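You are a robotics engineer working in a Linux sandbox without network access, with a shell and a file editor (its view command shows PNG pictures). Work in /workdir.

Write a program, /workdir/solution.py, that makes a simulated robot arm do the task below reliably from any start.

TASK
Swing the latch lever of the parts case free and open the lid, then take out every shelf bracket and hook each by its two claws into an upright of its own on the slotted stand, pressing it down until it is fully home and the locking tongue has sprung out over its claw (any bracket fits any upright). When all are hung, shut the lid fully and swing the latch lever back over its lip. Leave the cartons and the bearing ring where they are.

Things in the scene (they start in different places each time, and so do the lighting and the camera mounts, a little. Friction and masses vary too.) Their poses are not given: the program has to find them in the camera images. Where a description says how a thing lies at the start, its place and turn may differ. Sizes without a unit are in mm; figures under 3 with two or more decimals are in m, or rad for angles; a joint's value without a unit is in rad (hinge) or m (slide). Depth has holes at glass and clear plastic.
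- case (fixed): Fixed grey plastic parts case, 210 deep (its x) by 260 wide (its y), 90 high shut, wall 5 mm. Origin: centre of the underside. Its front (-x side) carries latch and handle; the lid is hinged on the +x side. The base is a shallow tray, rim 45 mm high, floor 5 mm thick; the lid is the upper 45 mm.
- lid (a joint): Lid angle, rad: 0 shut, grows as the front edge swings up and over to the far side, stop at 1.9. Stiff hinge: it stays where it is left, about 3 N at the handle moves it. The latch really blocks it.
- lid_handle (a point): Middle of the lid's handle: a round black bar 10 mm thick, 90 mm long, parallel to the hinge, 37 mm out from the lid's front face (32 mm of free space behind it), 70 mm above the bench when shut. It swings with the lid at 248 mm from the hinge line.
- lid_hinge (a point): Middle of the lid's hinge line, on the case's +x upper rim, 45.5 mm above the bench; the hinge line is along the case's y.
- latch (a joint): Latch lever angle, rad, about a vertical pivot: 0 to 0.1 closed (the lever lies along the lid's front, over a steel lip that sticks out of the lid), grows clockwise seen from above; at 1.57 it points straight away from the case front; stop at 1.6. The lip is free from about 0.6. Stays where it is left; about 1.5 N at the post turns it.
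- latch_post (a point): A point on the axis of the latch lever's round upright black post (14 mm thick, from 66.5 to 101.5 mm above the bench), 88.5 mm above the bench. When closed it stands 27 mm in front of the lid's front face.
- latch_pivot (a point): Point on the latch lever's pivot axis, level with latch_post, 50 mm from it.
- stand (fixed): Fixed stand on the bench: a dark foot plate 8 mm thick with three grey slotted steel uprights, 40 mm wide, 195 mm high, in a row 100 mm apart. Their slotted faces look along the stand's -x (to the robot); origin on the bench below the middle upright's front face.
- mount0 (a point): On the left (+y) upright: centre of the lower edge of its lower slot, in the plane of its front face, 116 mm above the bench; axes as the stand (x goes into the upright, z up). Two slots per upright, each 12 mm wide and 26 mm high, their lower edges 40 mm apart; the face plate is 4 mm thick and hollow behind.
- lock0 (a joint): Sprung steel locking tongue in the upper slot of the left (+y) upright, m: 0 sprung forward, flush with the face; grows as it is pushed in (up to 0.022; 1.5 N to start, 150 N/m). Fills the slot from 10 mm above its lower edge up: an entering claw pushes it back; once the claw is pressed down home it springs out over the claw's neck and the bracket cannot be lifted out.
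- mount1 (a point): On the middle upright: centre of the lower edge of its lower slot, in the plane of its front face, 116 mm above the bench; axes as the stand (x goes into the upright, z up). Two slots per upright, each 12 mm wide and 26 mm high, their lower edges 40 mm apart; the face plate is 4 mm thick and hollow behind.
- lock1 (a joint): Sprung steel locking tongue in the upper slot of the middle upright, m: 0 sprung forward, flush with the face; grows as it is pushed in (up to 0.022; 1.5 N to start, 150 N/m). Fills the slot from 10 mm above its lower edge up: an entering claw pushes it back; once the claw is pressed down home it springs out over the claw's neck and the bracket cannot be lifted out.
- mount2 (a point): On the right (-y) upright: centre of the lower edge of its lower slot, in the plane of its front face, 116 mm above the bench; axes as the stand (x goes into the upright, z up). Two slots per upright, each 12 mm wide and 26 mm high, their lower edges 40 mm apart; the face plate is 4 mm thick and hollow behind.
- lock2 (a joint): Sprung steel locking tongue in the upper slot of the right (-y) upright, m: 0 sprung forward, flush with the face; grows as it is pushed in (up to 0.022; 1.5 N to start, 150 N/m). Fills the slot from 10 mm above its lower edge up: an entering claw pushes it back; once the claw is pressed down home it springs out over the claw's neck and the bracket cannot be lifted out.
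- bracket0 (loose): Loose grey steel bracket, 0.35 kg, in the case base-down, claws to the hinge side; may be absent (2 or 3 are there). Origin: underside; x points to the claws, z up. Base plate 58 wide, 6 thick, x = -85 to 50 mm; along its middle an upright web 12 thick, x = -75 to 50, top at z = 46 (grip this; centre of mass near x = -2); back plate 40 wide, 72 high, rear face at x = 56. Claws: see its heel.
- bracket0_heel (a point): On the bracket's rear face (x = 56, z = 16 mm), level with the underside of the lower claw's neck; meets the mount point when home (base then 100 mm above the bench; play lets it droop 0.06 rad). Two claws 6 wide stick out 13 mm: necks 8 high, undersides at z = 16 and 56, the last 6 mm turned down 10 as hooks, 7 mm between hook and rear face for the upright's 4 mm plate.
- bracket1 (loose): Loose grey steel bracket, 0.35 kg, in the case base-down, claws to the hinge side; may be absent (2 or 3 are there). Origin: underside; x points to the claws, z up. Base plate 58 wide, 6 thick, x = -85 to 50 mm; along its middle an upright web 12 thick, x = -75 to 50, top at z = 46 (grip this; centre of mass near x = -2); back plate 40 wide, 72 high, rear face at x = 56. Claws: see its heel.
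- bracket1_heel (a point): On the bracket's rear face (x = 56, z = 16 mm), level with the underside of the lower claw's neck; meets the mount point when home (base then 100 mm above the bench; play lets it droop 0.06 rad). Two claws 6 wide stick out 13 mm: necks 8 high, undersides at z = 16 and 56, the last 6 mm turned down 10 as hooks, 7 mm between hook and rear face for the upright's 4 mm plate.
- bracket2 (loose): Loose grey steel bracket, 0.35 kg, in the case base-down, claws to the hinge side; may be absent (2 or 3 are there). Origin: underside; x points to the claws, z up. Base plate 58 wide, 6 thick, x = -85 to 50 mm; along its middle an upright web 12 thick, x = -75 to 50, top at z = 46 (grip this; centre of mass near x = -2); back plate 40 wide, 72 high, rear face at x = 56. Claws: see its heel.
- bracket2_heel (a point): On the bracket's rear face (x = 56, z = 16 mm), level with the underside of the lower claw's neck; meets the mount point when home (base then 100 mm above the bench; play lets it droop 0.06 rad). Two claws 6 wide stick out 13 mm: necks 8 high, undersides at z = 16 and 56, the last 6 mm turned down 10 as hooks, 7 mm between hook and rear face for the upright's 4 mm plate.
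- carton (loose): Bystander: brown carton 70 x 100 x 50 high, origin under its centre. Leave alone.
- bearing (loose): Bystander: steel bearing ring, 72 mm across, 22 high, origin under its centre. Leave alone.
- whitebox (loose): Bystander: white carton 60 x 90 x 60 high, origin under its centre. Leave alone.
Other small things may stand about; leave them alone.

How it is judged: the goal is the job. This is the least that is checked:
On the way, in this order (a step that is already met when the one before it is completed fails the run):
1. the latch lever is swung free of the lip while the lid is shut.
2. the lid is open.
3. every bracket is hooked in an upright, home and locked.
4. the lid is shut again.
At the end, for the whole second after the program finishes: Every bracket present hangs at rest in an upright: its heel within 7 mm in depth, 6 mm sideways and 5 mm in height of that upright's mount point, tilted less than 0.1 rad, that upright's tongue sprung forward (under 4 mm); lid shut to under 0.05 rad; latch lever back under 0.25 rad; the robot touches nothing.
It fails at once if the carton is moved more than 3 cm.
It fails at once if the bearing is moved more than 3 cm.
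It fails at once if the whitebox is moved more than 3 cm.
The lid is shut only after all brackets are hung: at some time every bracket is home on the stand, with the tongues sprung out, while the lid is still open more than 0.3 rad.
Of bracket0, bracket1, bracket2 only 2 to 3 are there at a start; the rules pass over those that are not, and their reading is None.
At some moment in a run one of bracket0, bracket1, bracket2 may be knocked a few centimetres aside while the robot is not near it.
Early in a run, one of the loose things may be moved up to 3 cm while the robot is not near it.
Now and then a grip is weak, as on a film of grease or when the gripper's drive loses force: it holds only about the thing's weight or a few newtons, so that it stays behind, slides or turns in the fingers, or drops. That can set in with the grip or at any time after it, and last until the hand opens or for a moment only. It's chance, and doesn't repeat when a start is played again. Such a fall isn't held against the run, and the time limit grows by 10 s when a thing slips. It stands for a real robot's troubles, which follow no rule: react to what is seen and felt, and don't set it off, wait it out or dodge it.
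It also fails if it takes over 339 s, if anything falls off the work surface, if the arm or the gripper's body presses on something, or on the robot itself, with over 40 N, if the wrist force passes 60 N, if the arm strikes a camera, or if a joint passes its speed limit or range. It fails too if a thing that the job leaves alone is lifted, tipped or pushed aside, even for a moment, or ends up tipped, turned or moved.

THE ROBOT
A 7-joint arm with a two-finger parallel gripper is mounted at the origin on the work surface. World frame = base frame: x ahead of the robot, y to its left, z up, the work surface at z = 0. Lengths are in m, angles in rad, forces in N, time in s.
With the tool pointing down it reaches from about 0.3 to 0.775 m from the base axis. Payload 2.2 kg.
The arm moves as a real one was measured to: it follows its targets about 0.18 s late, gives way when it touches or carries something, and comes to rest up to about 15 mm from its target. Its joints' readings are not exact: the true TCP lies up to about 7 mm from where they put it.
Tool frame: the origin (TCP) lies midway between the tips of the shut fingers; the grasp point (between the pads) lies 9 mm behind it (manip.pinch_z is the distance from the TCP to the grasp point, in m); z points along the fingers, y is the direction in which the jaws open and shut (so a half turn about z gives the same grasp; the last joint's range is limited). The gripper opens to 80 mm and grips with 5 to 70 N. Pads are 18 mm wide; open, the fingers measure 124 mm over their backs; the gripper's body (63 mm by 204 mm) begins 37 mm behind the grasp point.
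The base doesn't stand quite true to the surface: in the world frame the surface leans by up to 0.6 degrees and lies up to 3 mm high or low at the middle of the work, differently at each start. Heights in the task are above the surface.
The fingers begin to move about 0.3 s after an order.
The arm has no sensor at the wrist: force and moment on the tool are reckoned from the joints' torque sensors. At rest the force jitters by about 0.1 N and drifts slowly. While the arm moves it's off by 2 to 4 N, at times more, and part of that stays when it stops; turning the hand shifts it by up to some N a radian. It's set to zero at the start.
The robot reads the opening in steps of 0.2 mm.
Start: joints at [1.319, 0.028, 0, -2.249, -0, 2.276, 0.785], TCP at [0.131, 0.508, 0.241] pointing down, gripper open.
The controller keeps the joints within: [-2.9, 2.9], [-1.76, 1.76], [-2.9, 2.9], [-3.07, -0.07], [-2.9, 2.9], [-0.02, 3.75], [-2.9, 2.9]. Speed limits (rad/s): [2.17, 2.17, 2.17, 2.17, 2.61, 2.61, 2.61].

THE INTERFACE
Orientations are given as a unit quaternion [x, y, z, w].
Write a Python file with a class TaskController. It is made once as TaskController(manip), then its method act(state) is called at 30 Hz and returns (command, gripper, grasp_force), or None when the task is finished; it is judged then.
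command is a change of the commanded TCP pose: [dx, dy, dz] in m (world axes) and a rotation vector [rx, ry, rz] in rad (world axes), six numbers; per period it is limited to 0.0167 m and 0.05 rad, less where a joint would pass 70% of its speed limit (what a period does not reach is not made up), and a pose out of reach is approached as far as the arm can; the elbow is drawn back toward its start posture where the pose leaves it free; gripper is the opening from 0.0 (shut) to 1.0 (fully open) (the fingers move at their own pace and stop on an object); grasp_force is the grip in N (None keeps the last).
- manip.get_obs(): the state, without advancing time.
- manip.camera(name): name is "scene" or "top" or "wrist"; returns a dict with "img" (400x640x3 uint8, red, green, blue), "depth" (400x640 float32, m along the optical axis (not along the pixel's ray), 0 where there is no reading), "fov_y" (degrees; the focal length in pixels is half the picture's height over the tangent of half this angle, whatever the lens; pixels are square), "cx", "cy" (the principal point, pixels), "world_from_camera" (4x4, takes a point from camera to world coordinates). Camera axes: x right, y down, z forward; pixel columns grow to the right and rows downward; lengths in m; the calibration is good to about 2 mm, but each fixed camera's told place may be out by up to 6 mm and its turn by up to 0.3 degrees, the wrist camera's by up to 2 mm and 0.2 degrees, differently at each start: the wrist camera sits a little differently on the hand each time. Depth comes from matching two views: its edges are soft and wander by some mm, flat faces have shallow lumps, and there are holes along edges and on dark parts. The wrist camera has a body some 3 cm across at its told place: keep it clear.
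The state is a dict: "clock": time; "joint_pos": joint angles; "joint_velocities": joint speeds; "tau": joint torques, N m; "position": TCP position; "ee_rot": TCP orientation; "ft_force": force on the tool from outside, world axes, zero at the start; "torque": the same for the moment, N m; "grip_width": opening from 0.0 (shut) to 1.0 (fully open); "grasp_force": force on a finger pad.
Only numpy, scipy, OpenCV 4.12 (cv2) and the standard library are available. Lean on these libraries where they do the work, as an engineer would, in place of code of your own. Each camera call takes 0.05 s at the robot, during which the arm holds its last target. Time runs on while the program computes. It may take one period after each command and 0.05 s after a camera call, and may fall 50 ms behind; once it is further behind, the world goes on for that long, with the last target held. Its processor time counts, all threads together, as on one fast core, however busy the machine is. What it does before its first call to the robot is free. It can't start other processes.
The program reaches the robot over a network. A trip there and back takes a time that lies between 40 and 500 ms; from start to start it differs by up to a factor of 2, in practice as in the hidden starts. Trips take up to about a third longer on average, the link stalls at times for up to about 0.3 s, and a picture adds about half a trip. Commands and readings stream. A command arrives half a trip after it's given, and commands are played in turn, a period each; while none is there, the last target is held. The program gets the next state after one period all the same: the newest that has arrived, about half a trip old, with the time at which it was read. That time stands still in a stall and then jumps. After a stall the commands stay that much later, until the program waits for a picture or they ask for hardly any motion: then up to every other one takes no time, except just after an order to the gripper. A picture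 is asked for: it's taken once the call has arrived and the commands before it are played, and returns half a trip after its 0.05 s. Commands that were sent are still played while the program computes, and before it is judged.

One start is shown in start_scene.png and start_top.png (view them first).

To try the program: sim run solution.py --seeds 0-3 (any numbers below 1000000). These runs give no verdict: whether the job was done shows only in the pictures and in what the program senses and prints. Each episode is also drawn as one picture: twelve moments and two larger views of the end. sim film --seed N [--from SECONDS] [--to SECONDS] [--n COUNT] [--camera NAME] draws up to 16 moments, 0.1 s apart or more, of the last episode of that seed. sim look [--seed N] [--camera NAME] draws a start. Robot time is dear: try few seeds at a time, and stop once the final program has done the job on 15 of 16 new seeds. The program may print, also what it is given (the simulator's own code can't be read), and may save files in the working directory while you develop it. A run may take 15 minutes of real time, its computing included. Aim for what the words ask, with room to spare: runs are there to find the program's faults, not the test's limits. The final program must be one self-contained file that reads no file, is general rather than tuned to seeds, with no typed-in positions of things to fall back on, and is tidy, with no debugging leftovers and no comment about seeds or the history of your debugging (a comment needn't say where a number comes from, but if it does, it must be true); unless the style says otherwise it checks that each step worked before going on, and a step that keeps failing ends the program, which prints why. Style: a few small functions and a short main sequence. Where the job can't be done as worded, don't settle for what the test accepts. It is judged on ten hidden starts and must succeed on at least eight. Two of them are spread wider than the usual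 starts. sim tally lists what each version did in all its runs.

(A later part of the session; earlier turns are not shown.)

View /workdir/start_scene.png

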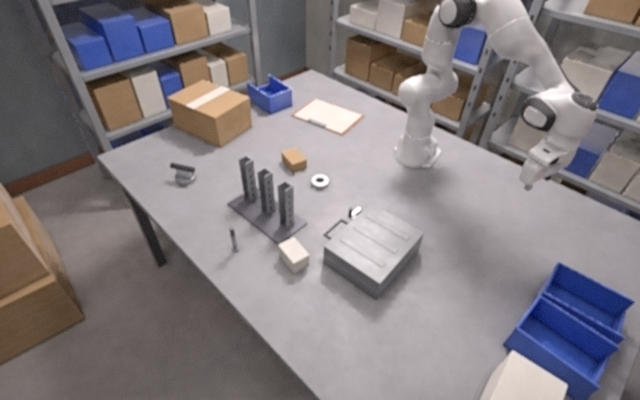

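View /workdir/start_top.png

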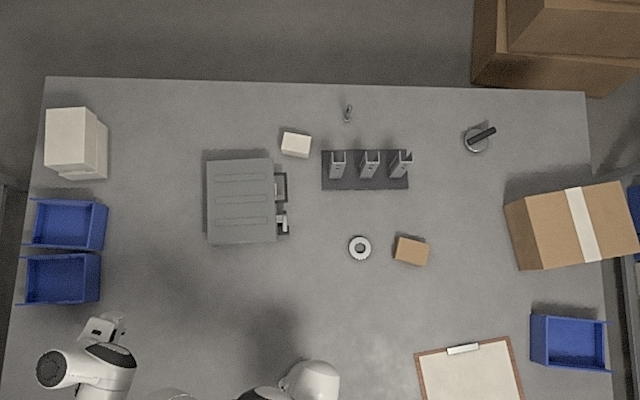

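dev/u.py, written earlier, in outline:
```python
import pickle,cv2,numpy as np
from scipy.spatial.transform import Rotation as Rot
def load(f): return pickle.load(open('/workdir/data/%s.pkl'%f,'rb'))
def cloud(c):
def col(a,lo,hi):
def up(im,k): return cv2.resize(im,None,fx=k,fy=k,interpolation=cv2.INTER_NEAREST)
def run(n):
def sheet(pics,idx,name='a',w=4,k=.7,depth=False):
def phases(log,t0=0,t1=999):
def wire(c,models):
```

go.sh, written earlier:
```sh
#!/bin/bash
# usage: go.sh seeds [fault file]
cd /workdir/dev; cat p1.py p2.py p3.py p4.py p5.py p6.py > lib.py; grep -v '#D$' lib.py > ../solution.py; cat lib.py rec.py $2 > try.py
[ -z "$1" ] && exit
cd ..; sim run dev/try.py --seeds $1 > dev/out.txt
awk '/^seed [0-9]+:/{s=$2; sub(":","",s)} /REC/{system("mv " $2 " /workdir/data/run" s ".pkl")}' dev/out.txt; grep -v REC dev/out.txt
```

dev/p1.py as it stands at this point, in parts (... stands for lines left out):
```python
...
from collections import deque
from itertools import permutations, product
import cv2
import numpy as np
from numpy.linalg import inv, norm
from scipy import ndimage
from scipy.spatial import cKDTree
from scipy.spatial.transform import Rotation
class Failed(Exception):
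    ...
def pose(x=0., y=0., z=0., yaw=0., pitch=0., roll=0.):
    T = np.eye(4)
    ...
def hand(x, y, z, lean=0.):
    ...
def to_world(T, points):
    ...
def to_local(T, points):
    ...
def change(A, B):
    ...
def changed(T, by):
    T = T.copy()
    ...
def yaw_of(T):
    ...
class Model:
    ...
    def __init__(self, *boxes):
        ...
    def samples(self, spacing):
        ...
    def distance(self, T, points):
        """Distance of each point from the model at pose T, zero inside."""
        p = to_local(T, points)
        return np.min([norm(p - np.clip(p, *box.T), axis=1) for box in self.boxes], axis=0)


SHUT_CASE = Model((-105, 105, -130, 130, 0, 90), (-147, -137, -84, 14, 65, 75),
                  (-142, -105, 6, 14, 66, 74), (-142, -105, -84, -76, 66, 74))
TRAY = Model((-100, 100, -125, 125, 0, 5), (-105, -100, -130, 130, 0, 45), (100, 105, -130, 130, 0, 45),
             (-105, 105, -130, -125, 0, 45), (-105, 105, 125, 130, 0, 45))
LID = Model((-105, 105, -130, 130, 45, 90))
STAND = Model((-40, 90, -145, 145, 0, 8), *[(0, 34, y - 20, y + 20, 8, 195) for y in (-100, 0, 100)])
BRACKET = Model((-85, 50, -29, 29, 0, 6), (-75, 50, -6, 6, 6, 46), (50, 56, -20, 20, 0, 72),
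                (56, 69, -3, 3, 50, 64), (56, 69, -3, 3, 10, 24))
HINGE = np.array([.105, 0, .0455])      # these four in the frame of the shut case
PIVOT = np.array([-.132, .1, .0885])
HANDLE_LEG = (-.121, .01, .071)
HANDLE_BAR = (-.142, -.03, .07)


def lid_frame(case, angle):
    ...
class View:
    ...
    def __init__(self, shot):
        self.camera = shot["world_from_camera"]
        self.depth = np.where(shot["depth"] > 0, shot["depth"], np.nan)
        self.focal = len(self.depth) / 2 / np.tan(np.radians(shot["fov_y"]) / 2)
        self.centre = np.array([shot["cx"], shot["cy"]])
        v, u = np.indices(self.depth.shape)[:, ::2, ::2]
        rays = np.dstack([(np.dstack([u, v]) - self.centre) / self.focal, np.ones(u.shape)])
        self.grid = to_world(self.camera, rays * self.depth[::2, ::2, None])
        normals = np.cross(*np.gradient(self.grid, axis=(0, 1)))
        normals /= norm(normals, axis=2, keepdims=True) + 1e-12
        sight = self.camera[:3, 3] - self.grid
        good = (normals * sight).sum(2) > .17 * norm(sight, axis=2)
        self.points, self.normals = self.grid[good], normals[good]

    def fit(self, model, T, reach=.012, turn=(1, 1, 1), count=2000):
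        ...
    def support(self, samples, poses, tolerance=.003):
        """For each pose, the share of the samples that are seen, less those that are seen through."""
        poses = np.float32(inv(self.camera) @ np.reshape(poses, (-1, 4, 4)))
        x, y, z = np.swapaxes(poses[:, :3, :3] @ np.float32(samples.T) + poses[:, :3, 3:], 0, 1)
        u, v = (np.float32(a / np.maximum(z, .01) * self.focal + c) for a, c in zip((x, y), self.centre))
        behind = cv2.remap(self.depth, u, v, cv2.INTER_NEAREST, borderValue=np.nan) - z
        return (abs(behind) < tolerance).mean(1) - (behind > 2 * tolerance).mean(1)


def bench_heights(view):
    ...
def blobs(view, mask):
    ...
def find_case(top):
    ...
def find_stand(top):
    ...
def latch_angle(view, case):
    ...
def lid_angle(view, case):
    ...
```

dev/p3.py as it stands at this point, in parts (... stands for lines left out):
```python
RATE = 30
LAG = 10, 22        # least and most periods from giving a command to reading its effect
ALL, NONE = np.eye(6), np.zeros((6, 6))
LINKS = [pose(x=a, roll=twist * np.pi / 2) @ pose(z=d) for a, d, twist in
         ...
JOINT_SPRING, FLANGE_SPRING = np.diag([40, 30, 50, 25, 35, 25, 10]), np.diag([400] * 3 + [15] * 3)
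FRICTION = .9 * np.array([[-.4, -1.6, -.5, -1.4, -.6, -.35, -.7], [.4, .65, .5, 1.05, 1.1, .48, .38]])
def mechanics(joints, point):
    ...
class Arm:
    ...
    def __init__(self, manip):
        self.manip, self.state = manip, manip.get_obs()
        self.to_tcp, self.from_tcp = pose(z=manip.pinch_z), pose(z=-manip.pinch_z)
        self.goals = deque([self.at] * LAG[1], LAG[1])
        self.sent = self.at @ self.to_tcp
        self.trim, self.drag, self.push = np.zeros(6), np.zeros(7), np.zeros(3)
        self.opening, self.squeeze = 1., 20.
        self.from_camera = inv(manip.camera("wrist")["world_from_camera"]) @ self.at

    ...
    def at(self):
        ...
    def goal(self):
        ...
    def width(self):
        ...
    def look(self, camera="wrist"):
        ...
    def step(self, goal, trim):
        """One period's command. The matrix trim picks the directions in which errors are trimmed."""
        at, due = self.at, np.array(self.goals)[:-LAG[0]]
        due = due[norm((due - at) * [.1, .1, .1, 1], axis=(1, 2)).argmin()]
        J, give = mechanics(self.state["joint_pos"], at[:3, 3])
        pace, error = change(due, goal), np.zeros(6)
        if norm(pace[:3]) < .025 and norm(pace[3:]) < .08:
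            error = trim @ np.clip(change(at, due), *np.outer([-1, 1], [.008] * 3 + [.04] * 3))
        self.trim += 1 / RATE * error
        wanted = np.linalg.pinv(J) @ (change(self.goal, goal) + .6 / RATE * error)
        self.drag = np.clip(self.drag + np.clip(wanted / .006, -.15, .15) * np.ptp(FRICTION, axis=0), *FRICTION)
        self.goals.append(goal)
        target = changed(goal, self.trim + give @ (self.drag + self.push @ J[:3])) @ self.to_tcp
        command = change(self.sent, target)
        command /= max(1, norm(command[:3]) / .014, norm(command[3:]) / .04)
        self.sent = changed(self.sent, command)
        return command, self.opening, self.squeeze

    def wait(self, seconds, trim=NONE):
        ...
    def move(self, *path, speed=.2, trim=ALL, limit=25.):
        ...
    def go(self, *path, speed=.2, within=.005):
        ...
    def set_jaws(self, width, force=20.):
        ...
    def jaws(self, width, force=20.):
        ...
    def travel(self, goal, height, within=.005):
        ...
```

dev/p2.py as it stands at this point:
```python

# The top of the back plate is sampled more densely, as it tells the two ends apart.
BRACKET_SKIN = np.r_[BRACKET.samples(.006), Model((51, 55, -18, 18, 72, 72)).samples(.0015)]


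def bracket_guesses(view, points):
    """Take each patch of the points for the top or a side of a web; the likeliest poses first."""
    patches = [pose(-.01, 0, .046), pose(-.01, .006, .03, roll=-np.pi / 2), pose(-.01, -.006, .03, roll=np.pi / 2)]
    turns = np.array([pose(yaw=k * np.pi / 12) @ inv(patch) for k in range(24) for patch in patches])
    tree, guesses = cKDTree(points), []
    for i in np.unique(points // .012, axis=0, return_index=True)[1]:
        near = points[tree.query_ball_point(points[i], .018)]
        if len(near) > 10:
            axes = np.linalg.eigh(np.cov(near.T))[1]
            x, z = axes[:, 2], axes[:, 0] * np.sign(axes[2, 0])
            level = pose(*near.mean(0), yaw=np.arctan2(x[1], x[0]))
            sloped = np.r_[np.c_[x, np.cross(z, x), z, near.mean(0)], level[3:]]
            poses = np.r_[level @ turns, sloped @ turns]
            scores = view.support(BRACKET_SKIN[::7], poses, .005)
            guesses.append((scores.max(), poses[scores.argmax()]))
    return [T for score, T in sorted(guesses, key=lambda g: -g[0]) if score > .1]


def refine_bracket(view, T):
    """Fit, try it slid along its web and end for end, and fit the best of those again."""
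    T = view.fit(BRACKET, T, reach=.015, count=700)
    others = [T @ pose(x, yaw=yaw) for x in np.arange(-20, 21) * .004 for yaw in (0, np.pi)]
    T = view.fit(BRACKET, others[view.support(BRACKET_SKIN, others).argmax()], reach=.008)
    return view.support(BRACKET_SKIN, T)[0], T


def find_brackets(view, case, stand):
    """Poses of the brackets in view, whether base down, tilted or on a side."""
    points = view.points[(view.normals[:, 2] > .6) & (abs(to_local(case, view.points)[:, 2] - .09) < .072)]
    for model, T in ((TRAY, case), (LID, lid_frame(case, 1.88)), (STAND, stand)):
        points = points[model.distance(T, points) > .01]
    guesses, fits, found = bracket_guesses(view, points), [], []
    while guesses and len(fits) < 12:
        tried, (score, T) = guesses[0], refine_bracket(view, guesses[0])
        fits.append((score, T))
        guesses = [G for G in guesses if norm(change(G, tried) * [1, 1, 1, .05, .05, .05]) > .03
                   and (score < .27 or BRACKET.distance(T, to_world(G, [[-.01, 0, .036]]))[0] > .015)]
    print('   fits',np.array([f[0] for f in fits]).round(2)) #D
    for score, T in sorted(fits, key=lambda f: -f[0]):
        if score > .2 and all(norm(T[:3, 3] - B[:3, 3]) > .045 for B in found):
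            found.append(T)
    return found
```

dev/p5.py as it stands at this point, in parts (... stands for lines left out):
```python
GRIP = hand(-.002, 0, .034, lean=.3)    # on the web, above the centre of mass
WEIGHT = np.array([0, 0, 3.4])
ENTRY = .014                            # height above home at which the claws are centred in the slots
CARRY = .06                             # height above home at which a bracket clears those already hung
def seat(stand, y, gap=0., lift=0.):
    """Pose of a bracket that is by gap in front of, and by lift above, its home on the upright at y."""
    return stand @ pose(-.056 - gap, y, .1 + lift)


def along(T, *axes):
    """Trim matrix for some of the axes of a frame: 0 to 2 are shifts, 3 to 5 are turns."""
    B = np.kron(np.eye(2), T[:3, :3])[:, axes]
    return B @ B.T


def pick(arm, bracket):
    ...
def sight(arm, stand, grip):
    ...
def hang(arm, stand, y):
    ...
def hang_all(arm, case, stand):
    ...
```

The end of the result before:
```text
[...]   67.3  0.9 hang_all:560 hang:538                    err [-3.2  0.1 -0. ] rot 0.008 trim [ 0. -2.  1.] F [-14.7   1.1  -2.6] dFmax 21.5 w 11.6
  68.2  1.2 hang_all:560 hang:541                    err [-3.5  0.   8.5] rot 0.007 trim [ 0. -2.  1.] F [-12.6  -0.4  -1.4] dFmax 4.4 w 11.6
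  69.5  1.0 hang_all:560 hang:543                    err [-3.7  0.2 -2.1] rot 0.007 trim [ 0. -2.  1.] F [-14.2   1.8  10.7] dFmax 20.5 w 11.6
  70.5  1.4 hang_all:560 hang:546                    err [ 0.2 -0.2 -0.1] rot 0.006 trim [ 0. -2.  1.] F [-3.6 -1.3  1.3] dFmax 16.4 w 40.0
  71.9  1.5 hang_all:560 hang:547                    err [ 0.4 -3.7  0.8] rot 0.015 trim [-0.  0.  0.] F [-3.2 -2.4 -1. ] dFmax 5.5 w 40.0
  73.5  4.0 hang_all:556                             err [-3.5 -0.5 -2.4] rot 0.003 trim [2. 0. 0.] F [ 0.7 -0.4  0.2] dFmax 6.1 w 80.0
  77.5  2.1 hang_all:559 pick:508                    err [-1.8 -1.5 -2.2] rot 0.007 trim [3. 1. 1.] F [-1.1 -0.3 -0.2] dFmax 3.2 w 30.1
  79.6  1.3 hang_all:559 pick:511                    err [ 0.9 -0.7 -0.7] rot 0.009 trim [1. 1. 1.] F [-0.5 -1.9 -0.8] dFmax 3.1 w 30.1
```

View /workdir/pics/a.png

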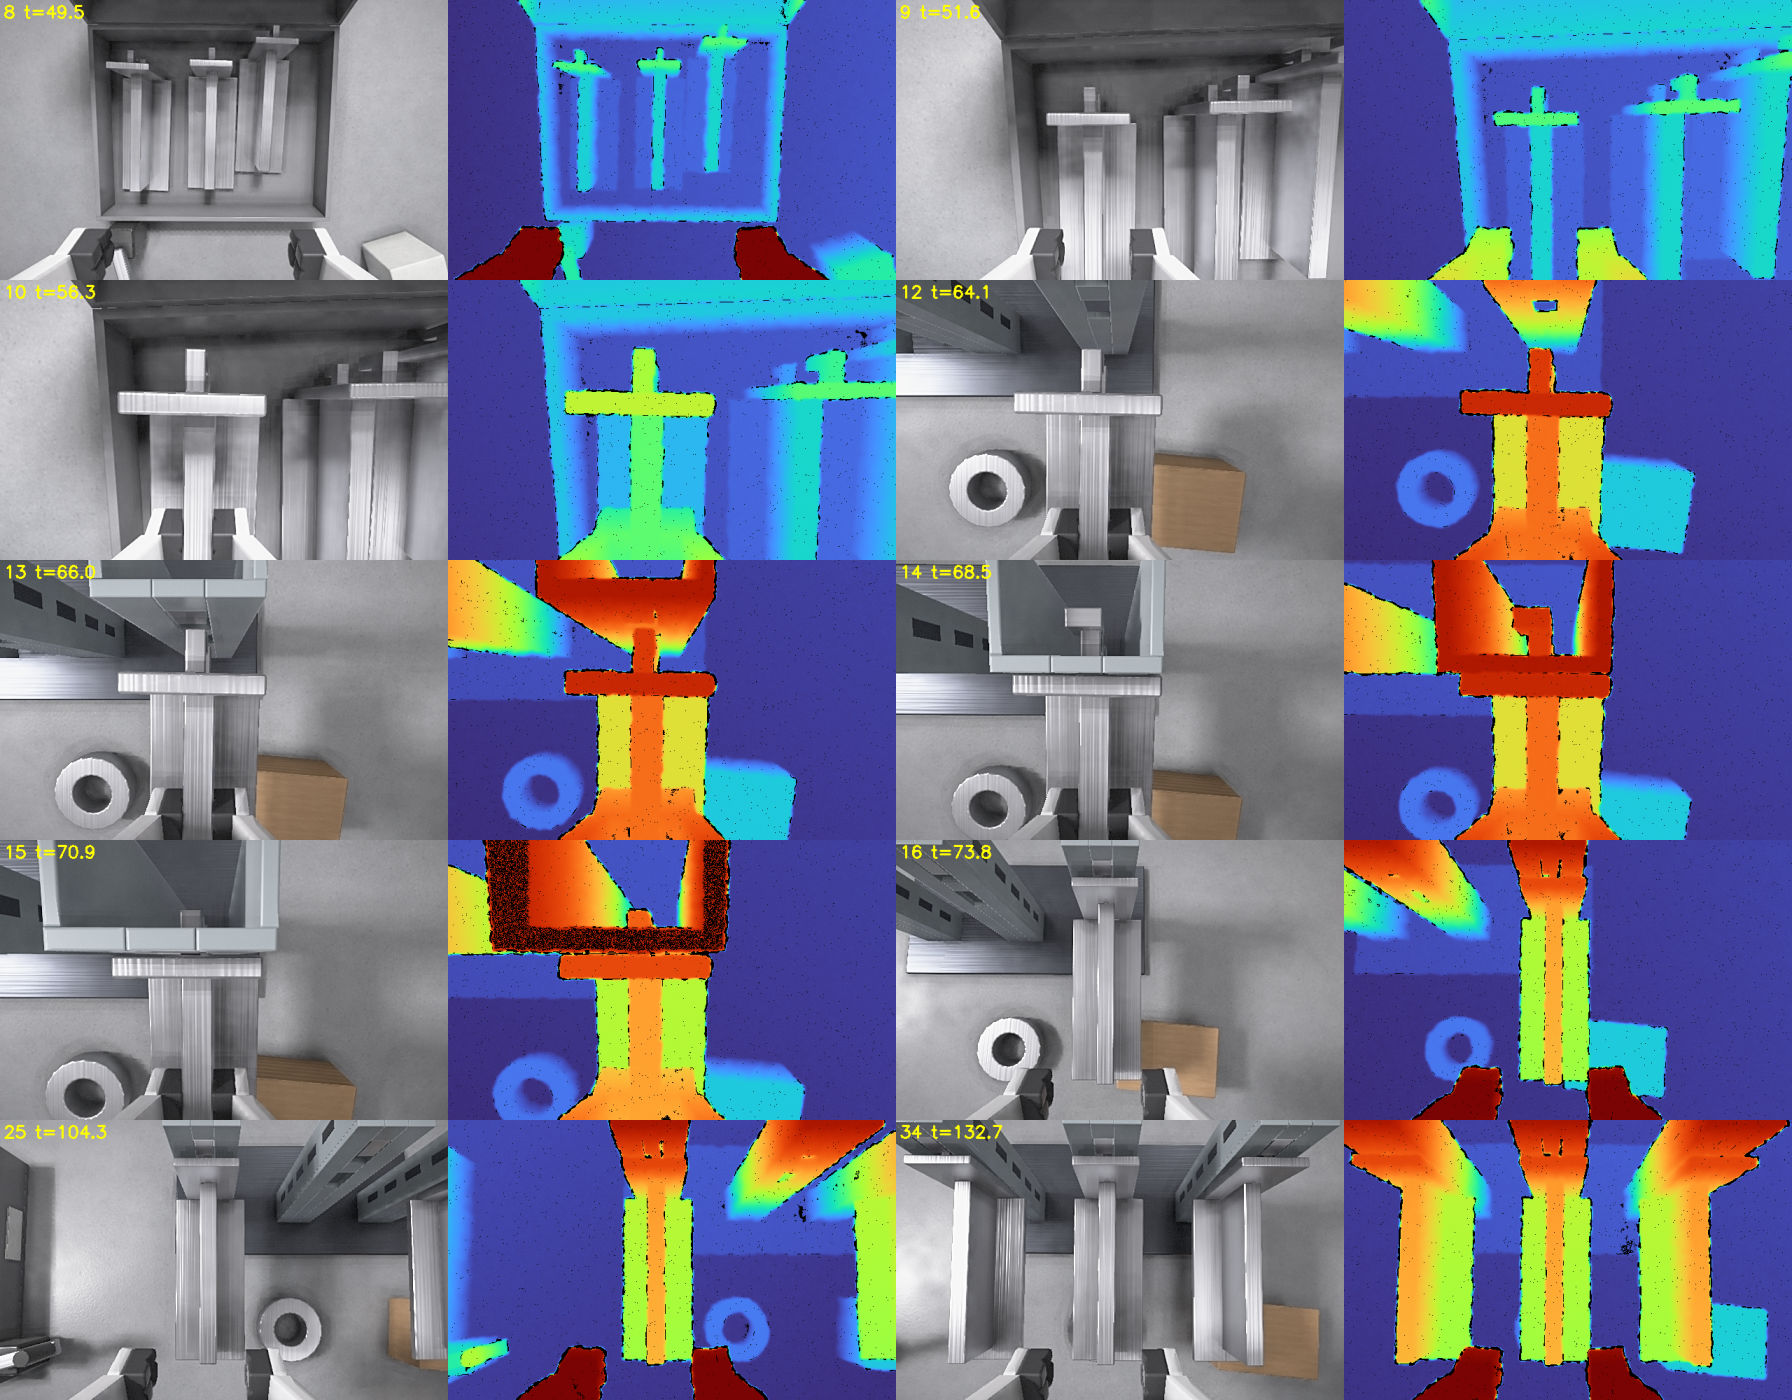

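```bash
cd /workdir/dev; python3 - <<'E'
s=open('p1.py').read()
s=s.replace('''        self.focal =''','''        self.nearest = cv2.erode(np.nan_to_num(self.depth, nan=9.), np.ones((5, 5)))
        self.focal =''')
s=s.replace('''        behind = cv2.remap(self.depth, u, v, cv2.INTER_NEAREST, borderValue=np.nan) - z
        return (abs(behind) < tolerance).mean(1) - (behind > 2 * tolerance).mean(1)''','''        seen, nearest = (cv2.remap(d, u, v, cv2.INTER_NEAREST) for d in (self.depth, self.nearest))
        return (abs(seen - z) < tolerance).mean(1) - (nearest - z > 2 * tolerance).mean(1)''')
s=s.replace('''HINGE = np''','''HAND = Model((-32, 32, -102, 102, -110, -37), (-50, 50, -50, 50, -250, -110), (30, 100, -10, 26, -100, -68),
             (-10, 10, -29, 29, -12, 9), (-12, 12, -38, 38, -37, -12))      # body, wrist, camera, fingers
HINGE = np''')
open('p1.py','w').write(s)
s=open('p3.py').read()
s=s.replace("self.opening, self.squeeze = 1., 20.","self.opening, self.squeeze, self.holding = 1., 20., False")
s=s.replace('''        at, due = self.at''','''        if self.holding and self.width < .003:
            self.holding, self.push = False, np.zeros(3)
            raise Failed("the bracket is not in the fingers")
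        at, due = self.at''')
open('p3.py','w').write(s)
E
cat >> p2.py <<'E'

def held_grip(view, at, grip):
    """Pose of the hand in the frame of the bracket that it holds, given the last known one."""
    bracket = view.fit(BRACKET, at @ inv(grip), reach=.02, turn=(0, 1, 0))
    slid = [bracket @ pose(x) for x in np.arange(-50, 51) * .0005]
    scores = view.support(BRACKET_TOP, slid)
    print('   held %.2f' % scores.max(), change(GRIP, inv(np.mean(np.array(slid)[scores > scores.max() - .05], axis=0)) @ at)) #D
    if scores.max() < .6:
        raise Failed("the bracket has slipped out of place in the fingers")
    return inv(np.mean(np.array(slid)[scores > scores.max() - .05], axis=0)) @ at


def is_locked(view, stand, y):
    """Whether a bracket hangs home on the upright at y, with the tongue flush with the face."""
    mount = view.fit(STAND, stand) @ pose(0, y, .116)
    bracket = view.fit(BRACKET, mount @ pose(pitch=-.05) @ pose(*-HEEL))
    off = change(np.eye(4), inv(mount) @ bracket @ pose(*HEEL))
    print('   locked', off, view.support(BRACKET_TOP, bracket), view.support(TONGUE, mount, .006)) #D
    return (view.support(BRACKET_TOP, bracket)[0] > .4 and view.support(TONGUE, mount, .006)[0] > .5
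            and np.all(abs(off[:3]) < [.006, .005, .003]) and norm(off[3:5]) < .095)

E
python3 - <<'E'
s=open('/workdir/dev/p2.py').read()
a=s.index('BRACKET_SKIN =');b=s.index('\n',a)
s=s[:a]+'''BACK_PLATE_TOP = Model((50, 56, -18, 18, 72, 72)).samples(.0017)
BRACKET_SKIN = np.r_[BRACKET.samples(.006), BACK_PLATE_TOP]
BRACKET_TOP = np.r_[Model((-10, 40, -4, 4, 46, 46)).samples(.003), BACK_PLATE_TOP]
TONGUE = Model((0, 0, -3, 3, 59, 64)).samples(.001)     # the part above a hung bracket, from the mount point
HEEL = np.array([.056, 0, .016])'''+s[b:]
open('/workdir/dev/p2.py','w').write(s)
E
cat > p5.py <<'E'

# ---------------------------------------------------------------- the brackets

GRIP = hand(-.002, 0, .033, lean=.3)    # on the web, above the centre of mass
WEIGHT = np.array([0, 0, 3.4])
ENTRY = .014                            # height above home at which the claws are centred in the slots


def seat(stand, y, gap=0., lift=0.):
    """Pose of a bracket that is by gap in front of, and by lift above, its home on the upright at y."""
    return stand @ pose(-gap, y, .116 + lift) @ pose(*-HEEL)


def along(T, *axes):
    """Trim matrix for some of the axes of a frame: 0 to 2 are shifts, 3 to 5 are turns."""
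    B = np.kron(np.eye(2), T[:3, :3])[:, axes]
    return B @ B.T


def reachable(at, obstacles):
    """Whether the arm can take this pose, and come down to it without touching an obstacle."""
    turn = yaw_of(pose(yaw=-np.arctan2(at[1, 3], at[0, 3])) @ at)
    return (-1.6 < turn < 2.4 and at[2, 2] < -.7 and .3 < norm(to_world(at, [0, 0, -.2])[:2]) < .8
            and all(np.sum(HAND.distance(pose(z=z) @ at, obstacles) < .002) < 4 for z in np.arange(7) * .03))


def choose_grip(bracket, obstacles):
    """The usual grip if there is room, else another on the web or, lying on a side, on the base plate."""
    side = np.sign(bracket[2, 1])
    holds = [pose(z=.033), pose(0, .02 * side, .003, roll=-side * np.pi / 2)]
    for hold, x, lean, yaw in product(holds, (-.002, -.035, .025, -.062), (.3, 0, .6, -.3), (0, np.pi)):
        grip = hold @ pose(x, yaw=yaw) @ hand(0, 0, 0, lean)
        if reachable(bracket @ grip, obstacles):
            return grip
    raise Failed("the bracket lies where the hand can't get at it")


def free_place(view, stand, bracket, grip, obstacles):
    """Where on the bench to let go of an awkwardly held bracket so that it lands on its base."""
    rest = pose(z=.002)
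    if abs(grip[1, 2]) > .5:        # held by the base plate: let go of it tipped past its balance
        rest = pose(z=.04, roll=-.83 * np.sign(grip[1, 2]))
    patch = Model((-100, 85, -55, 55, 0, 0)).samples(.012)
    here = to_local(stand, bracket[:3, 3])[:2]
    shifts = sorted(product(np.arange(-8, 9) * .03, repeat=2), key=norm)
    places = np.array([stand @ pose(*here + shift, yaw=yaw) for shift in shifts for yaw in (0, .8, -.8, 1.6, 2)])
    for place in places[view.support(patch, places, .008) > .97]:
        if reachable(place @ rest @ grip, obstacles) and reachable(place @ GRIP, obstacles):
            return place @ rest
    raise Failed("there is no room to set the bracket down")


def view_down(arm, place):
    arm.set_jaws(.08)
    yield from arm.travel(place @ hand(-.04, 0, .23, lean=.3), CLEAR)
    return arm.look()


def search(arm, case, stand, hung):
    """Look for a lost bracket: below the hand, in front of the stand, and last in the case."""
    x, y, _ = to_local(stand, arm.at[:3, 3])
    places = [stand @ pose(*p) for p in [(x, y), (-.15, .15), (-.15, -.15), (.05, .15), (.05, -.15)]]
    places = [p if to_local(case, p[:3, 3])[0] < -.08 else case for p in places]
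    for place in places + [case]:
        view = yield from view_down(arm, place)
        found = [B for B in find_brackets(view, case, stand)
                 if all(norm(change(B, seat(stand, h))[:3]) > .03 for h in hung)
                 and (place is case or LID.distance(case, B[None, :3, 3])[0] > .05)]
        if found:
            return view, min(found, key=lambda B: norm(to_local(stand, B[:3, 3])[:2] - [x, y]))
    raise Failed("the bracket is nowhere to be seen")


def pick(arm, stand, bracket, grip):
    """Take hold of a bracket, after a second look from close by, and raise it a little."""
    arm.set_jaws(.03)
    yield from arm.travel(pose(z=.07) @ bracket @ grip, arm.goal[2, 3])
    if np.allclose(grip, GRIP):
        view = arm.look()
        bracket = view.fit(BRACKET, bracket)
        print('   pick', view.support(BRACKET_TOP, bracket), arm.state['clock']) #D
        if view.support(BRACKET_TOP, bracket)[0] < .4:
            raise Failed("the bracket has moved")
    yield from arm.go(pose(z=.03) @ bracket @ grip, speed=.08, within=.003)
    yield from arm.go(bracket @ grip, speed=.04, within=.002)
    yield from arm.jaws(0, 70)
    arm.holding, arm.push = True, WEIGHT
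    caught = STAND.distance(stand, to_world(bracket, [[.066, 0, .055]]))[0] < .005
    raised = pose(z=.012) @ arm.goal
    yield from arm.go(raised, pose(*-.03 * stand[:3, 0] if caught else (0, 0, .02)) @ raised, speed=.05)


def let_go(arm):
    arm.holding, arm.push = False, np.zeros(3)
    yield from arm.jaws(.034)


def put_down(arm, at):
    """Lower the bracket until the hand is at the pose or the bracket touches, and let go."""
    yield from arm.travel(pose(z=.07) @ at, CLEAR + .02)
    yield from arm.move(at, speed=.04, limit=9)
    yield from arm.wait(.4)
    yield from let_go(arm)
    yield from arm.move(arm.goal @ pose(z=-.03), speed=.08)


def check_grip(arm, view, grip):
    grip = held_grip(view, view.camera @ arm.from_camera, grip)
    if np.any(abs(change(GRIP, grip)) > [.015, .006, .009, .1, .12, .1]):
        raise Failed("the bracket has slipped in the fingers")
    return grip


def carry(arm, stand, y, hung):
    """Bring the bracket in front of its upright, as low as the things on the way allow."""
    grip = check_grip(arm, arm.look(), GRIP)
    x0, y0, _ = to_local(stand, arm.goal[:3, 3])
    lift = .06 if any(min(y, y0 - .12) < h < max(y, y0 + .12) for h in hung) else .025
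    if x0 > -.11 and abs(y0) < .24:
        lift = .12
    via = seat(stand, np.clip(y0, -.2, .2), .07, lift) @ grip
    yield from arm.go(pose(z=via[2, 3] - arm.goal[2, 3]) @ arm.goal, via, seat(stand, y, .05, lift) @ grip,
                      seat(stand, y, .042, ENTRY) @ grip, speed=.16, within=.003)
    return grip


def hook(arm, stand, y, grip):
    """Line the claws up with the slots, push them in against the tongue, and press the bracket home."""
    for _ in range(3):
        view = arm.look()
        stand, grip = view.fit(STAND, stand), check_grip(arm, view, grip)
        yield from arm.go(seat(stand, y, .018, ENTRY) @ grip, speed=.025, within=.0012)
        yield from arm.move(seat(stand, y, -.002, ENTRY) @ grip, speed=.02, trim=along(stand, 1, 2, 3))
        arm.push = WEIGHT + 5 * stand[:3, 0]
        yield from arm.wait(.7)
        view = arm.look()
        at = view.camera @ arm.from_camera
        off = to_local(seat(stand, y), (at @ inv(held_grip(view, at, grip)))[:3, 3])
        print('   pushed', off, arm.state['clock']) #D
        if off[0] > -.006:
            yield from arm.move(pose(z=-off[2]) @ arm.goal, speed=.02, trim=NONE)
            arm.push = stand[:3, :3] @ [3, 0, -4]
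            yield from arm.wait(.9)
            yield from let_go(arm)
            return
        yield from back_out(arm, stand)
    raise Failed("the claws don't enter the slots")


def back_out(arm, stand):
    arm.push = WEIGHT
    yield from arm.go(pose(*-.042 * stand[:3, 0]) @ arm.goal, speed=.04, within=.003)


def inspect(arm, stand, y):
    arm.set_jaws(.04)
    yield from arm.go(seat(stand, y) @ hand(-.06, 0, .105, lean=.5), speed=.1)
    return any(is_locked(arm.look(), stand, y) for _ in range(3))


def hang(arm, case, stand, y, hung, view, bracket):
    """Hang one bracket. If it slips it is set down, and if it falls it is found, and taken afresh."""
    origin = bracket
    for attempt in range(7):
        try:
            if arm.holding:
                yield from put_down(arm, origin @ GRIP)
            if attempt:
                view, bracket = yield from search(arm, case, stand, hung)
                if norm(change(bracket, seat(stand, y))[:3]) < .02 and (yield from inspect(arm, stand, y)):
                    return
            obstacles = view.points[(BRACKET.distance(bracket, view.points) > .008) & (view.points[:, 2] < .205)][::3]
            grip = choose_grip(bracket, obstacles)
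            print('   bracket', change(np.eye(4), inv(stand) @ bracket), 'grip', change(GRIP, grip)) #D
            if not np.allclose(grip, GRIP):
                place = free_place(view, stand, bracket, grip, obstacles)
                print('   place', change(np.eye(4), inv(stand) @ place)) #D
                yield from pick(arm, stand, bracket, grip)
                yield from put_down(arm, place @ grip)
                continue
            yield from pick(arm, stand, bracket, grip)
            grip = yield from carry(arm, stand, y, hung)
            yield from hook(arm, stand, y, grip)
            if (yield from inspect(arm, stand, y)):
                return
            raise Failed("the bracket is not home and locked")
        except Failed as why:
            print(f"At {arm.state['clock']:.0f} s: {why}")
            yield from get_clear(arm, stand, y)
    raise Failed("a bracket could not be hung in seven attempts")


def get_clear(arm, stand, y):
    """After a mishap at the upright, draw the bracket back, or let go of it if it is caught there."""
    try:
        if arm.holding and norm(change(arm.goal, seat(stand, y) @ GRIP)[:3]) < .035:
            yield from back_out(arm, stand)
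            arm.holding = norm(change(arm.at, arm.goal)[:3]) < .012
    except Failed:
        arm.holding = False
    if not arm.holding:
        arm.trim[:] = 0
        yield from let_go(arm)


def hang_all(arm, case, stand):
    yield from arm.travel(stand @ hand(-.11, 0, .28, lean=.35), .3)
    stand, hung = arm.look().fit(STAND, stand, reach=.025), []
    for _ in range(7):
        view = yield from view_down(arm, case)
        if np.sum(Model((-88, 88, -113, 113, 20, 90)).distance(case, view.points) == 0) < 40:
            return
        brackets = [B for B in find_brackets(view, case, stand) if norm(change(B, case)[:3]) < .15]
        if brackets and len(hung) < 3:
            uprights = (-.1, 0, .1) if len(brackets) + len(hung) > 2 else (-.1, .1, 0)
            y = next(y for y in uprights if y not in hung)
            yield from hang(arm, case, stand, y, hung, view, brackets[0])
            hung.append(y)
    raise Failed("something is left in the case that can't be taken for a bracket")

E
./go.sh; python3 -c "
from u import *
from lib import *
import time
p,l,_=run('C');top=View(p[1][1]);case=View(p[2][1]).fit(SHUT_CASE,find_case(top),reach=.025,count=6000);ims=[]
X=inv(p[0][1]['world_from_camera'])@l[0][2]
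s=View(p[7][1]).fit(STAND,find_stand(top),reach=.025)
for i in (8,17,26,34):
    v=View(p[i][1]);t=time.time();B=find_brackets(v,case,s);print(time.time()-t,[to_local(case,b[:3,3]) for b in B]);ims.append(wire(p[i][1],[(BRACKET,b) for b in B]))
    for b in B: print(change(GRIP,choose_grip(b,v.points[(BRACKET.distance(b,v.points)>.008)&(v.points[:,2]<.205)][::3])))
for i in (10,11,12,13,14,15,19,20,21,22,23,24): v=View(p[i][1]);held_grip(v,v.camera@X,GRIP)
for i,y in((16,-.1),(25,.1),(34,0),(16,0)):print(is_locked(View(p[i][1]),s,y))
tile(ims,2)"
```

```text
   fits [ 0.37  0.25  0.09  0.03 -0.16  0.37 -0.18  0.09 -0.17 -0.2 ]
0.5205273628234863 [array([0.0099, 0.0826, 0.0052]), array([ 0.0323, -0.0554,  0.0055]), array([0.0117, 0.0019, 0.0053])]
[0. 0. 0. 0. 0. 0.]
[0. 0. 0. 0. 0. 0.]
[0. 0. 0. 0. 0. 0.]
   fits [ 0.38  0.22  0.04 -0.21 -0.18  0.07 -0.25  0.2 ]
0.39089512825012207 [array([ 0.0324, -0.0555,  0.0054]), array([0.012 , 0.0017, 0.0052])]
[0. 0. 0. 0. 0. 0.]
[0. 0. 0. 0. 0. 0.]
   fits [0.34 0.15 0.07 0.05]
0.21881461143493652 [array([0.0112, 0.0047, 0.0053])]
[0. 0. 0. 0. 0. 0.]
   fits [0.38 0.4  0.28]
0.3284273147583008 [array([-0.5307,  0.0267,  0.0936]), array([-0.3321,  0.0183,  0.0931]), array([-0.4297,  0.0226,  0.0935])]
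[0.  0.  0.  0.  0.3 0. ]
[0.  0.  0.  0.  0.3 0. ]
[0.  0.  0.  0.  0.3 0. ]
   held 0.81 [-0.0003 -0.0004  0.0035 -0.      0.0023 -0.    ]
   held 0.79 [-0.0002 -0.0006  0.0035  0.      0.002   0.    ]
   held 0.80 [-0.0002 -0.0001  0.0034 -0.      0.0015  0.    ]
   held 0.83 [-0.0002 -0.0002  0.0035  0.      0.0012 -0.    ]
   held 0.88 [-0.0005 -0.0006  0.0035 -0.      0.0122 -0.    ]
   held 0.84 [-0.0008 -0.0009  0.0035 -0.      0.0244  0.    ]
   held 0.75 [ 0.0005 -0.0011  0.0018 -0.      0.0015 -0.    ]
   held 0.76 [ 0.0004 -0.0012  0.0017  0.      0.0002 -0.    ]
   held 0.69 [ 0.0003 -0.0014  0.0017  0.      0.0004  0.    ]
   held 0.74 [ 0.0003 -0.0008  0.0017 -0.     -0.0003  0.    ]
   held 0.85 [-0.0001 -0.0007  0.0017 -0.      0.0015 -0.    ]
   held 0.81 [-0.0005 -0.0012  0.0017 -0.      0.0202 -0.    ]
   locked [-0.0012  0.0008 -0.0008  0.0076 -0.0569 -0.0014] [0.8056] [1.]
True
   locked [-0.0009 -0.0025 -0.0006 -0.0016 -0.0555  0.0159] [0.7722] [1.]
True
   locked [-0.0011  0.0002 -0.0007  0.0008 -0.0559  0.0106] [0.8167] [1.]
True
   locked [ 0.0062  0.0001  0.0133  0.001  -0.005  -0.0088] [-0.2194] [1.]
False
```

```bash
cd /workdir/dev; sed -i 's/(-10, 10, -29, 29, -12, 9), (-12, 12, -38, 38, -37, -12)/(-10, 10, -24, 24, -16, 9), (-12, 12, -35, 35, -37, -16)/' p1.py; sed -i 's/arm.set_jaws(.03)$/arm.set_jaws(.027)/' p5.py; sed -i 's/score > .2 and/score > .18 and/' p2.py; time ./go.sh 3-6
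```

```text
seed 3: ran (144.27 s, 0.91 s of it while the program computed)
  peaks (forces smoothed over 0.04 s; joint_speed as a share of its limit): {'wrist_N': 16.0, 'joint_speed': 0.68}
  printed:
    latch -0.03158158306200323 [0.5868 0.1759 0.0008] 6.75
    latch 1.395093528375922 [0.5871 0.1763 0.0011] 18.25
    lid 0.6650846023069414 32.05
    lid 1.7849961376076835 43.1833
       fits [0.36 0.37]
       bracket [-0.1029  0.3925  0.0072 -0.0071 -0.0055  1.7317] grip [0. 0. 0. 0. 0. 0.]
       pick [0.6944] 53.5083
       held 0.80 [-0.0014 -0.0009  0.0033  0.     -0.006  -0.    ]
       held 0.79 [-0.0013 -0.0011  0.0033  0.     -0.0078 -0.    ]
       held 0.86 [-0.0017 -0.0007  0.0033  0.     -0.002  -0.    ]
       pushed [ 0.001  -0.0008  0.0141] 69.3167
       locked [-0.0011  0.0014 -0.0007  0.0145 -0.0557 -0.0015] [0.8528] [1.]
       fits [0.38]
       bracket [0.0341 0.413  0.0074 0.004  0.007  1.6168] grip [0. 0. 0. 0. 0. 0.]
       pick [0.625] 81.15
       held 0.83 [-0.0026 -0.0012  0.      0.     -0.0003 -0.    ]
       held 0.82 [-0.0026 -0.0014 -0.0001  0.     -0.0004 -0.    ]
       held 0.88 [-0.0028 -0.001  -0.0001  0.      0.0021 -0.    ]
       pushed [0.0006 0.0001 0.0139] 97.275
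       locked [-0.001   0.0004 -0.0006  0.0055 -0.0554 -0.0001] [0.8722] [1.]
    lid 1.8568466881431547 108.225
    lid 0.5139143024858344 120.6667
    lid 0.016285969235526443 129.05
    latch 1.3974312322410694 [0.5868 0.176  0.001 ] 132.0083
    latch -0.06059222030330035 [0.5874 0.1761 0.001 ] 142.775
seed 4: ran (169.97 s, 1.62 s of it while the program computed)
  peaks (forces smoothed over 0.04 s; joint_speed as a share of its limit): {'wrist_N': 17.23, 'joint_speed': 0.65}
  printed:
    latch 0.009862482260020218 [0.5753 0.2074 0.0028] 6.6833
    latch 1.3776237351279803 [0.5756 0.2075 0.003 ] 17.8167
    lid 0.6759886294515237 31.7583
    lid 1.8286602636446911 42.4583
       fits [0.4  0.41 0.29 0.06 0.05]
       bracket [-0.1165  0.3559  0.0064 -0.0052 -0.0034  1.3954] grip [0. 0. 0. 0. 0. 0.]
       pick [0.6583] 52.4417
       held 0.83 [-0.0028 -0.0009  0.002  -0.      0.0068  0.    ]
       held 0.83 [-0.0026 -0.0009  0.002  -0.      0.0071 -0.    ]
       held 0.92 [-0.003  -0.0006  0.002  -0.      0.0163 -0.    ]
       pushed [ 0.0005 -0.001   0.0141] 68.3167
       locked [-0.0008  0.0002  0.0002  0.0012 -0.0561  0.0083] [0.8667] [0.9756]
       fits [0.38 0.29 0.06 0.03 0.07]
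       bracket [ 0.0387  0.3307  0.0069  0.0002 -0.0027  1.406 ] grip [0. 0. 0. 0. 0. 0.]
       pick [0.7167] 80.3
       held 0.84 [-0.0014 -0.0011  0.0018 -0.      0.0045 -0.    ]
       held 0.86 [-0.0012 -0.0007  0.0017 -0.      0.0055 -0.    ]
       held 0.89 [-0.0013 -0.001   0.0016 -0.      0.0119 -0.    ]
       pushed [0.0004 0.0017 0.0141] 95.4
       locked [-0.001   0.0028  0.      0.0033 -0.0572  0.008 ] [0.8667] [1.]
       fits [0.31 0.06 0.07 0.05 0.04]
       bracket [-0.0413  0.3348  0.0066 -0.0039 -0.0045  1.4092] grip [0. 0. 0. 0. 0. 0.]
       pick [0.7333] 106.975
       held 0.86 [-0.0013 -0.0012  0.0006 -0.      0.0039 -0.    ]
       held 0.85 [-0.0012 -0.001   0.0004 -0.      0.0035 -0.    ]
       held 0.86 [-0.0011 -0.0009  0.0004 -0.      0.0054 -0.    ]
       pushed [-0.0008 -0.0004  0.0139] 122.9917
       locked [-0.0009  0.0028  0.0001 -0.0028 -0.0577  0.0128] [0.8667] [1.]
    lid 1.8803706351753757 133.45
    lid 0.5155462780948827 144.8917
    lid 0.008535064555841299 153.7083
    latch 1.3742061422931775 [0.5755 0.2075 0.0029] 155.8833
    latch -0.05913331519642088 [0.5759 0.2073 0.0029] 168.475
seed 5: ran (178.57 s, 1.48 s of it while the program computed)
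  peaks (forces smoothed over 0.04 s; joint_speed as a share of its limit): {'wrist_N': 16.14, 'joint_speed': 0.48}
  printed:
    latch 0.03190482558194159 [0.5324 0.3295 0.0025] 6.0
    latch 1.349989958207278 [0.5326 0.3298 0.0027] 17.025
    lid 0.6698535799177944 30.45
    lid 1.829010649194656 41.55
       fits [0.38 0.02 0.28 0.37]
       bracket [-0.1151  0.6283  0.0147  0.0042 -0.0086  1.7376] grip [0. 0. 0. 0. 0. 0.]
       pick [-0.8167] 52.375
    At 52 s: the bracket has moved
       fits [0.41 0.29 0.37]
       bracket [-0.1021  0.6159  0.0146  0.0079 -0.0077  1.7137] grip [0. 0. 0. 0. 0. 0.]
       pick [0.6972] 58.35
       held 0.86 [-0.0013 -0.0007  0.0022 -0.      0.0018  0.    ]
       held 0.86 [-0.0013 -0.0007  0.0022 -0.      0.0029  0.    ]
       held 0.88 [-0.0015 -0.001   0.0022  0.      0.0087  0.    ]
       pushed [ 0.0004 -0.0001  0.014 ] 73.9083
       locked [-0.0009 -0.0017  0.0002  0.0104 -0.0565 -0.0156] [0.9139] [1.]
       fits [0.36 0.29]
       bracket [-0.2738  0.5868  0.0125 -0.0043 -0.022   1.7588] grip [0. 0. 0. 0. 0. 0.]
       pick [0.7139] 86.3667
       held 0.80 [-0.0003 -0.0003  0.0004  0.      0.0064 -0.    ]
       held 0.82 [-0.0003 -0.0001  0.0005  0.      0.0072 -0.    ]
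       held 0.86 [-0.0007 -0.0001  0.0006 -0.      0.016  -0.    ]
       pushed [ 0.0006 -0.0001  0.0139] 103.4083
       locked [-0.0008  0.0017  0.0001  0.0093 -0.0576 -0.0053] [0.8472] [1.]
       fits [0.29 0.04]
       bracket [-0.1986  0.6106  0.0135 -0.0043 -0.0196  1.8328] grip [0. 0. 0. 0. 0. 0.]
       pick [0.5944] 115.6833
       held 0.83 [-0.0021 -0.0009  0.001  -0.      0.0014 -0.    ]
       held 0.84 [-0.0018 -0.0009  0.001  -0.      0.0012  0.    ]
       held 0.87 [-0.002  -0.0006  0.001  -0.      0.005  -0.    ]
       pushed [-0.0007 -0.0005  0.0137] 131.775
       locked [-0.0006  0.0021  0.0002  0.002  -0.0596 -0.0036] [0.8556] [1.]
    lid 1.8928702584622408 143.2417
    lid 0.5137445473284874 154.7417
    lid 0.010283927253660508 163.6333
    latch 1.3547973201769894 [0.533  0.3295 0.0026] 165.6917
    latch -0.05737241786810138 [0.5325 0.3296 0.0026] 177.1
seed 6: ran (168.11 s, 1.15 s of it while the program computed)
  peaks (forces smoothed over 0.04 s; joint_speed as a share of its limit): {'wrist_N': 19.29, 'joint_speed': 0.54}
  printed:
    latch -0.05970466659861651 [0.4989 0.2986 0.0061] 5.9083
    latch 1.333998998961859 [0.4987 0.299  0.0063] 16.85
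    lid 0.666789031069183 30.8417
    lid 1.806683730069845 41.85
       fits [0.38 0.27 0.37]
       bracket [-0.1466  0.4728  0.0094 -0.0086 -0.016   1.804 ] grip [0. 0. 0. 0. 0. 0.]
       pick [0.7639] 52.3917
       held 0.81 [-0.0013 -0.0004  0.0002  0.      0.0054  0.    ]
       held 0.78 [-0.0012 -0.0003  0.0003  0.      0.0081  0.    ]
       held 0.87 [-0.0019 -0.      0.0003 -0.      0.0162  0.    ]
       pushed [ 0.0007 -0.001   0.0142] 69.2333
       locked [-0.0011 -0.0006  0.0001  0.0068 -0.0559 -0.0065] [0.8722] [1.]
       fits [0.31 0.35]
       bracket [ 0.002   0.4794  0.0106  0.0032 -0.0026  1.7158] grip [0. 0. 0. 0. 0. 0.]
       pick [0.5667] 80.6583
       held 0.79 [-0.001  -0.0005  0.0016 -0.      0.0007  0.    ]
       held 0.76 [-0.0008 -0.0005  0.0015 -0.     -0.0027  0.    ]
       held 0.86 [-0.0016 -0.0002  0.0016 -0.      0.0038  0.    ]
       pushed [0.0008 0.0001 0.0135] 95.325
       locked [-0.0008 -0.0003 -0.      0.0062 -0.0559  0.0197] [0.8389] [1.]
       fits [0.31]
       bracket [-0.0788  0.4664  0.0099 -0.0067 -0.0115  1.8274] grip [0. 0. 0. 0. 0. 0.]
       pick [0.6306] 107.1167
       held 0.88 [-0.003  -0.0004  0.0006 -0.      0.0083 -0.    ]
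       held 0.86 [-0.0028 -0.0003  0.0004 -0.      0.0052 -0.    ]
       held 0.90 [-0.0032 -0.0004  0.0005 -0.      0.0087  0.    ]
       pushed [-0.0005 -0.0005  0.0134] 123.85
       locked [-0.0008  0.0002 -0.0001 -0.0094 -0.0574 -0.0009] [0.8917] [0.9756]
    lid 1.861134197047524 134.275
    lid 0.5122536110676369 145.5583
    lid 0.011594686929322306 154.0917
    latch 1.3462259298686825 [0.4991 0.2987 0.0062] 156.775
    latch -0.06728237453763602 [0.4989 0.2991 0.0063] 166.6583
seed 3 drawn, picture: /workdir/pics/film_29_3.png
seed 4 drawn, picture: /workdir/pics/film_29_4.png
seed 5 drawn, picture: /workdir/pics/film_29_5.png
seed 6 drawn, picture: /workdir/pics/film_29_6.png
4 run

real	2m47.462s
user	0m0.049s
sys	0m0.036s
```

View /workdir/pics/film_29_4.png

```bash
cd /workdir/dev; python3 -c "
from u import *
for s in (3,4,5,6):
  p,l,_=run(s);q=np.array([x[0]['joint_pos'] for x in l]);v=np.array([x[0]['joint_velocities'] for x in l]);i,j=np.unravel_index(abs(v).argmax(),v.shape)
  print(q.min(0).round(2),q.max(0).round(2),'fastest',j,l[i][0]['clock'],l[i][4],'trim',np.abs([x[3] for x in l]).max(0))
"
```

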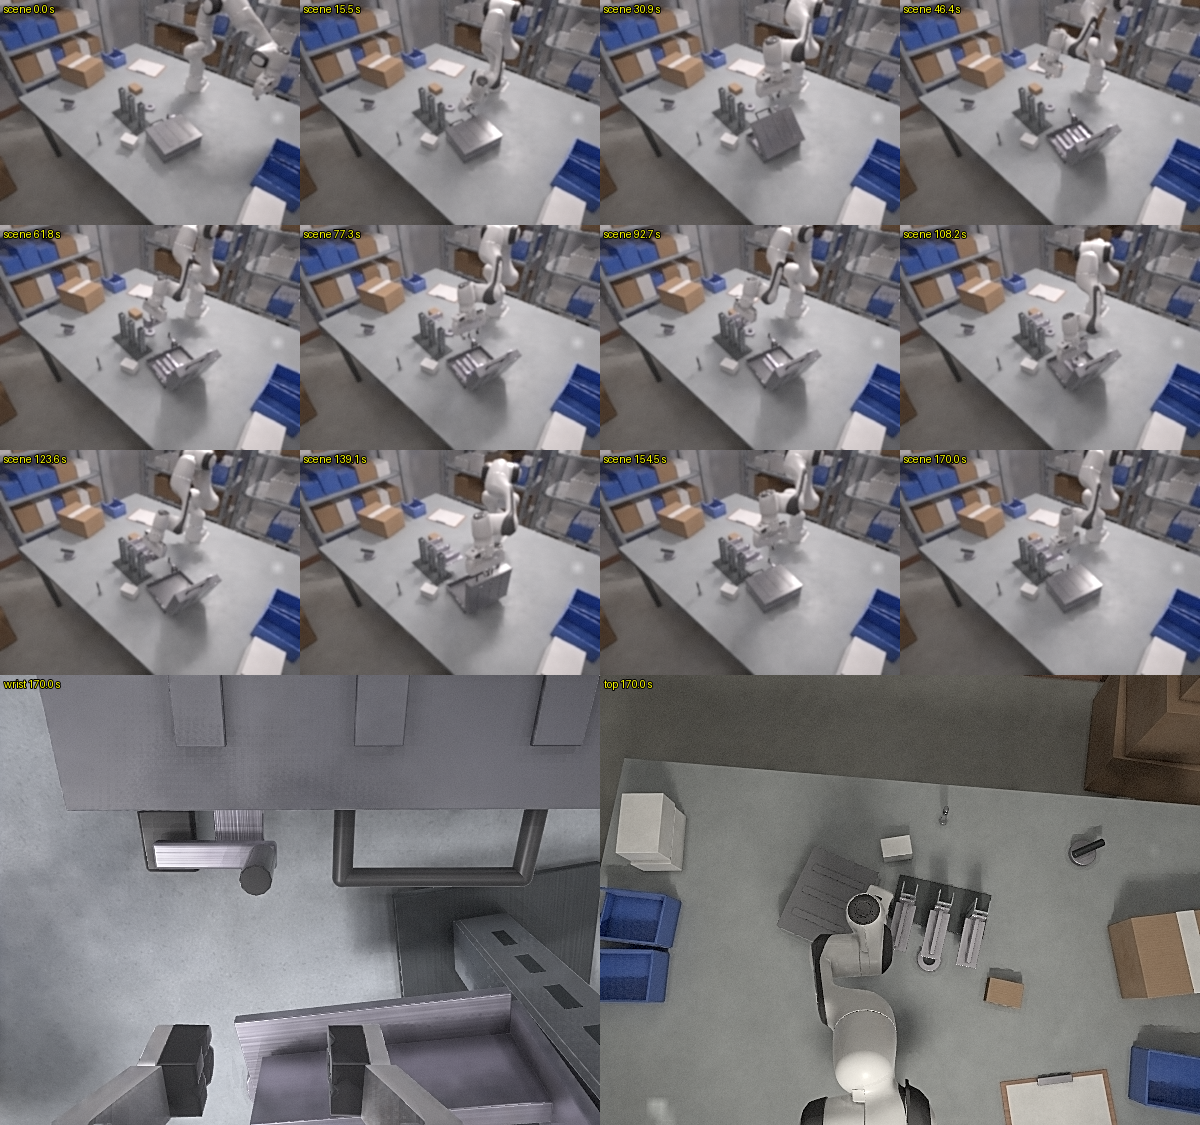

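```text
[-0.92 -0.28 -0.55 -2.78 -0.6   1.68 -1.03] [ 1.32  0.77  0.38 -1.49  1.01  3.2   1.17] fastest 6 91.1167 ['job:747', 'hang_all:733', 'hang:698', 'carry:638', 'go:388', 'move:379'] trim [0.0048 0.0043 0.0036 0.0072 0.0129 0.009 ]
[-0.59 -0.35 -0.54 -2.79 -0.91  1.41 -0.72] [ 1.32  0.77  0.31 -1.16  0.94  3.17  1.67] fastest 6 88.625 ['job:747', 'hang_all:733', 'hang:698', 'carry:638', 'go:388', 'move:379'] trim [0.0056 0.0043 0.0045 0.0117 0.0084 0.011 ]
[-1.06 -0.22 -0.42 -2.58 -0.48  1.5  -0.84] [ 1.32  0.81  0.47 -1.17  0.66  3.12  0.79] fastest 3 144.8417 ['job:748', 'shut_lid:512', 'push_lid:477', 'travel:415', 'go:388', 'move:379'] trim [0.0049 0.0045 0.0048 0.0105 0.01   0.0121]
[-0.72 -0.42 -0.5  -2.9  -0.55  1.55 -0.91] [ 1.32  0.72  0.3  -1.49  0.95  3.18  1.16] fastest 6 88.7 ['job:747', 'hang_all:733', 'hang:698', 'carry:638', 'go:388', 'move:379'] trim [0.0046 0.0033 0.0048 0.0086 0.0136 0.0107]
```

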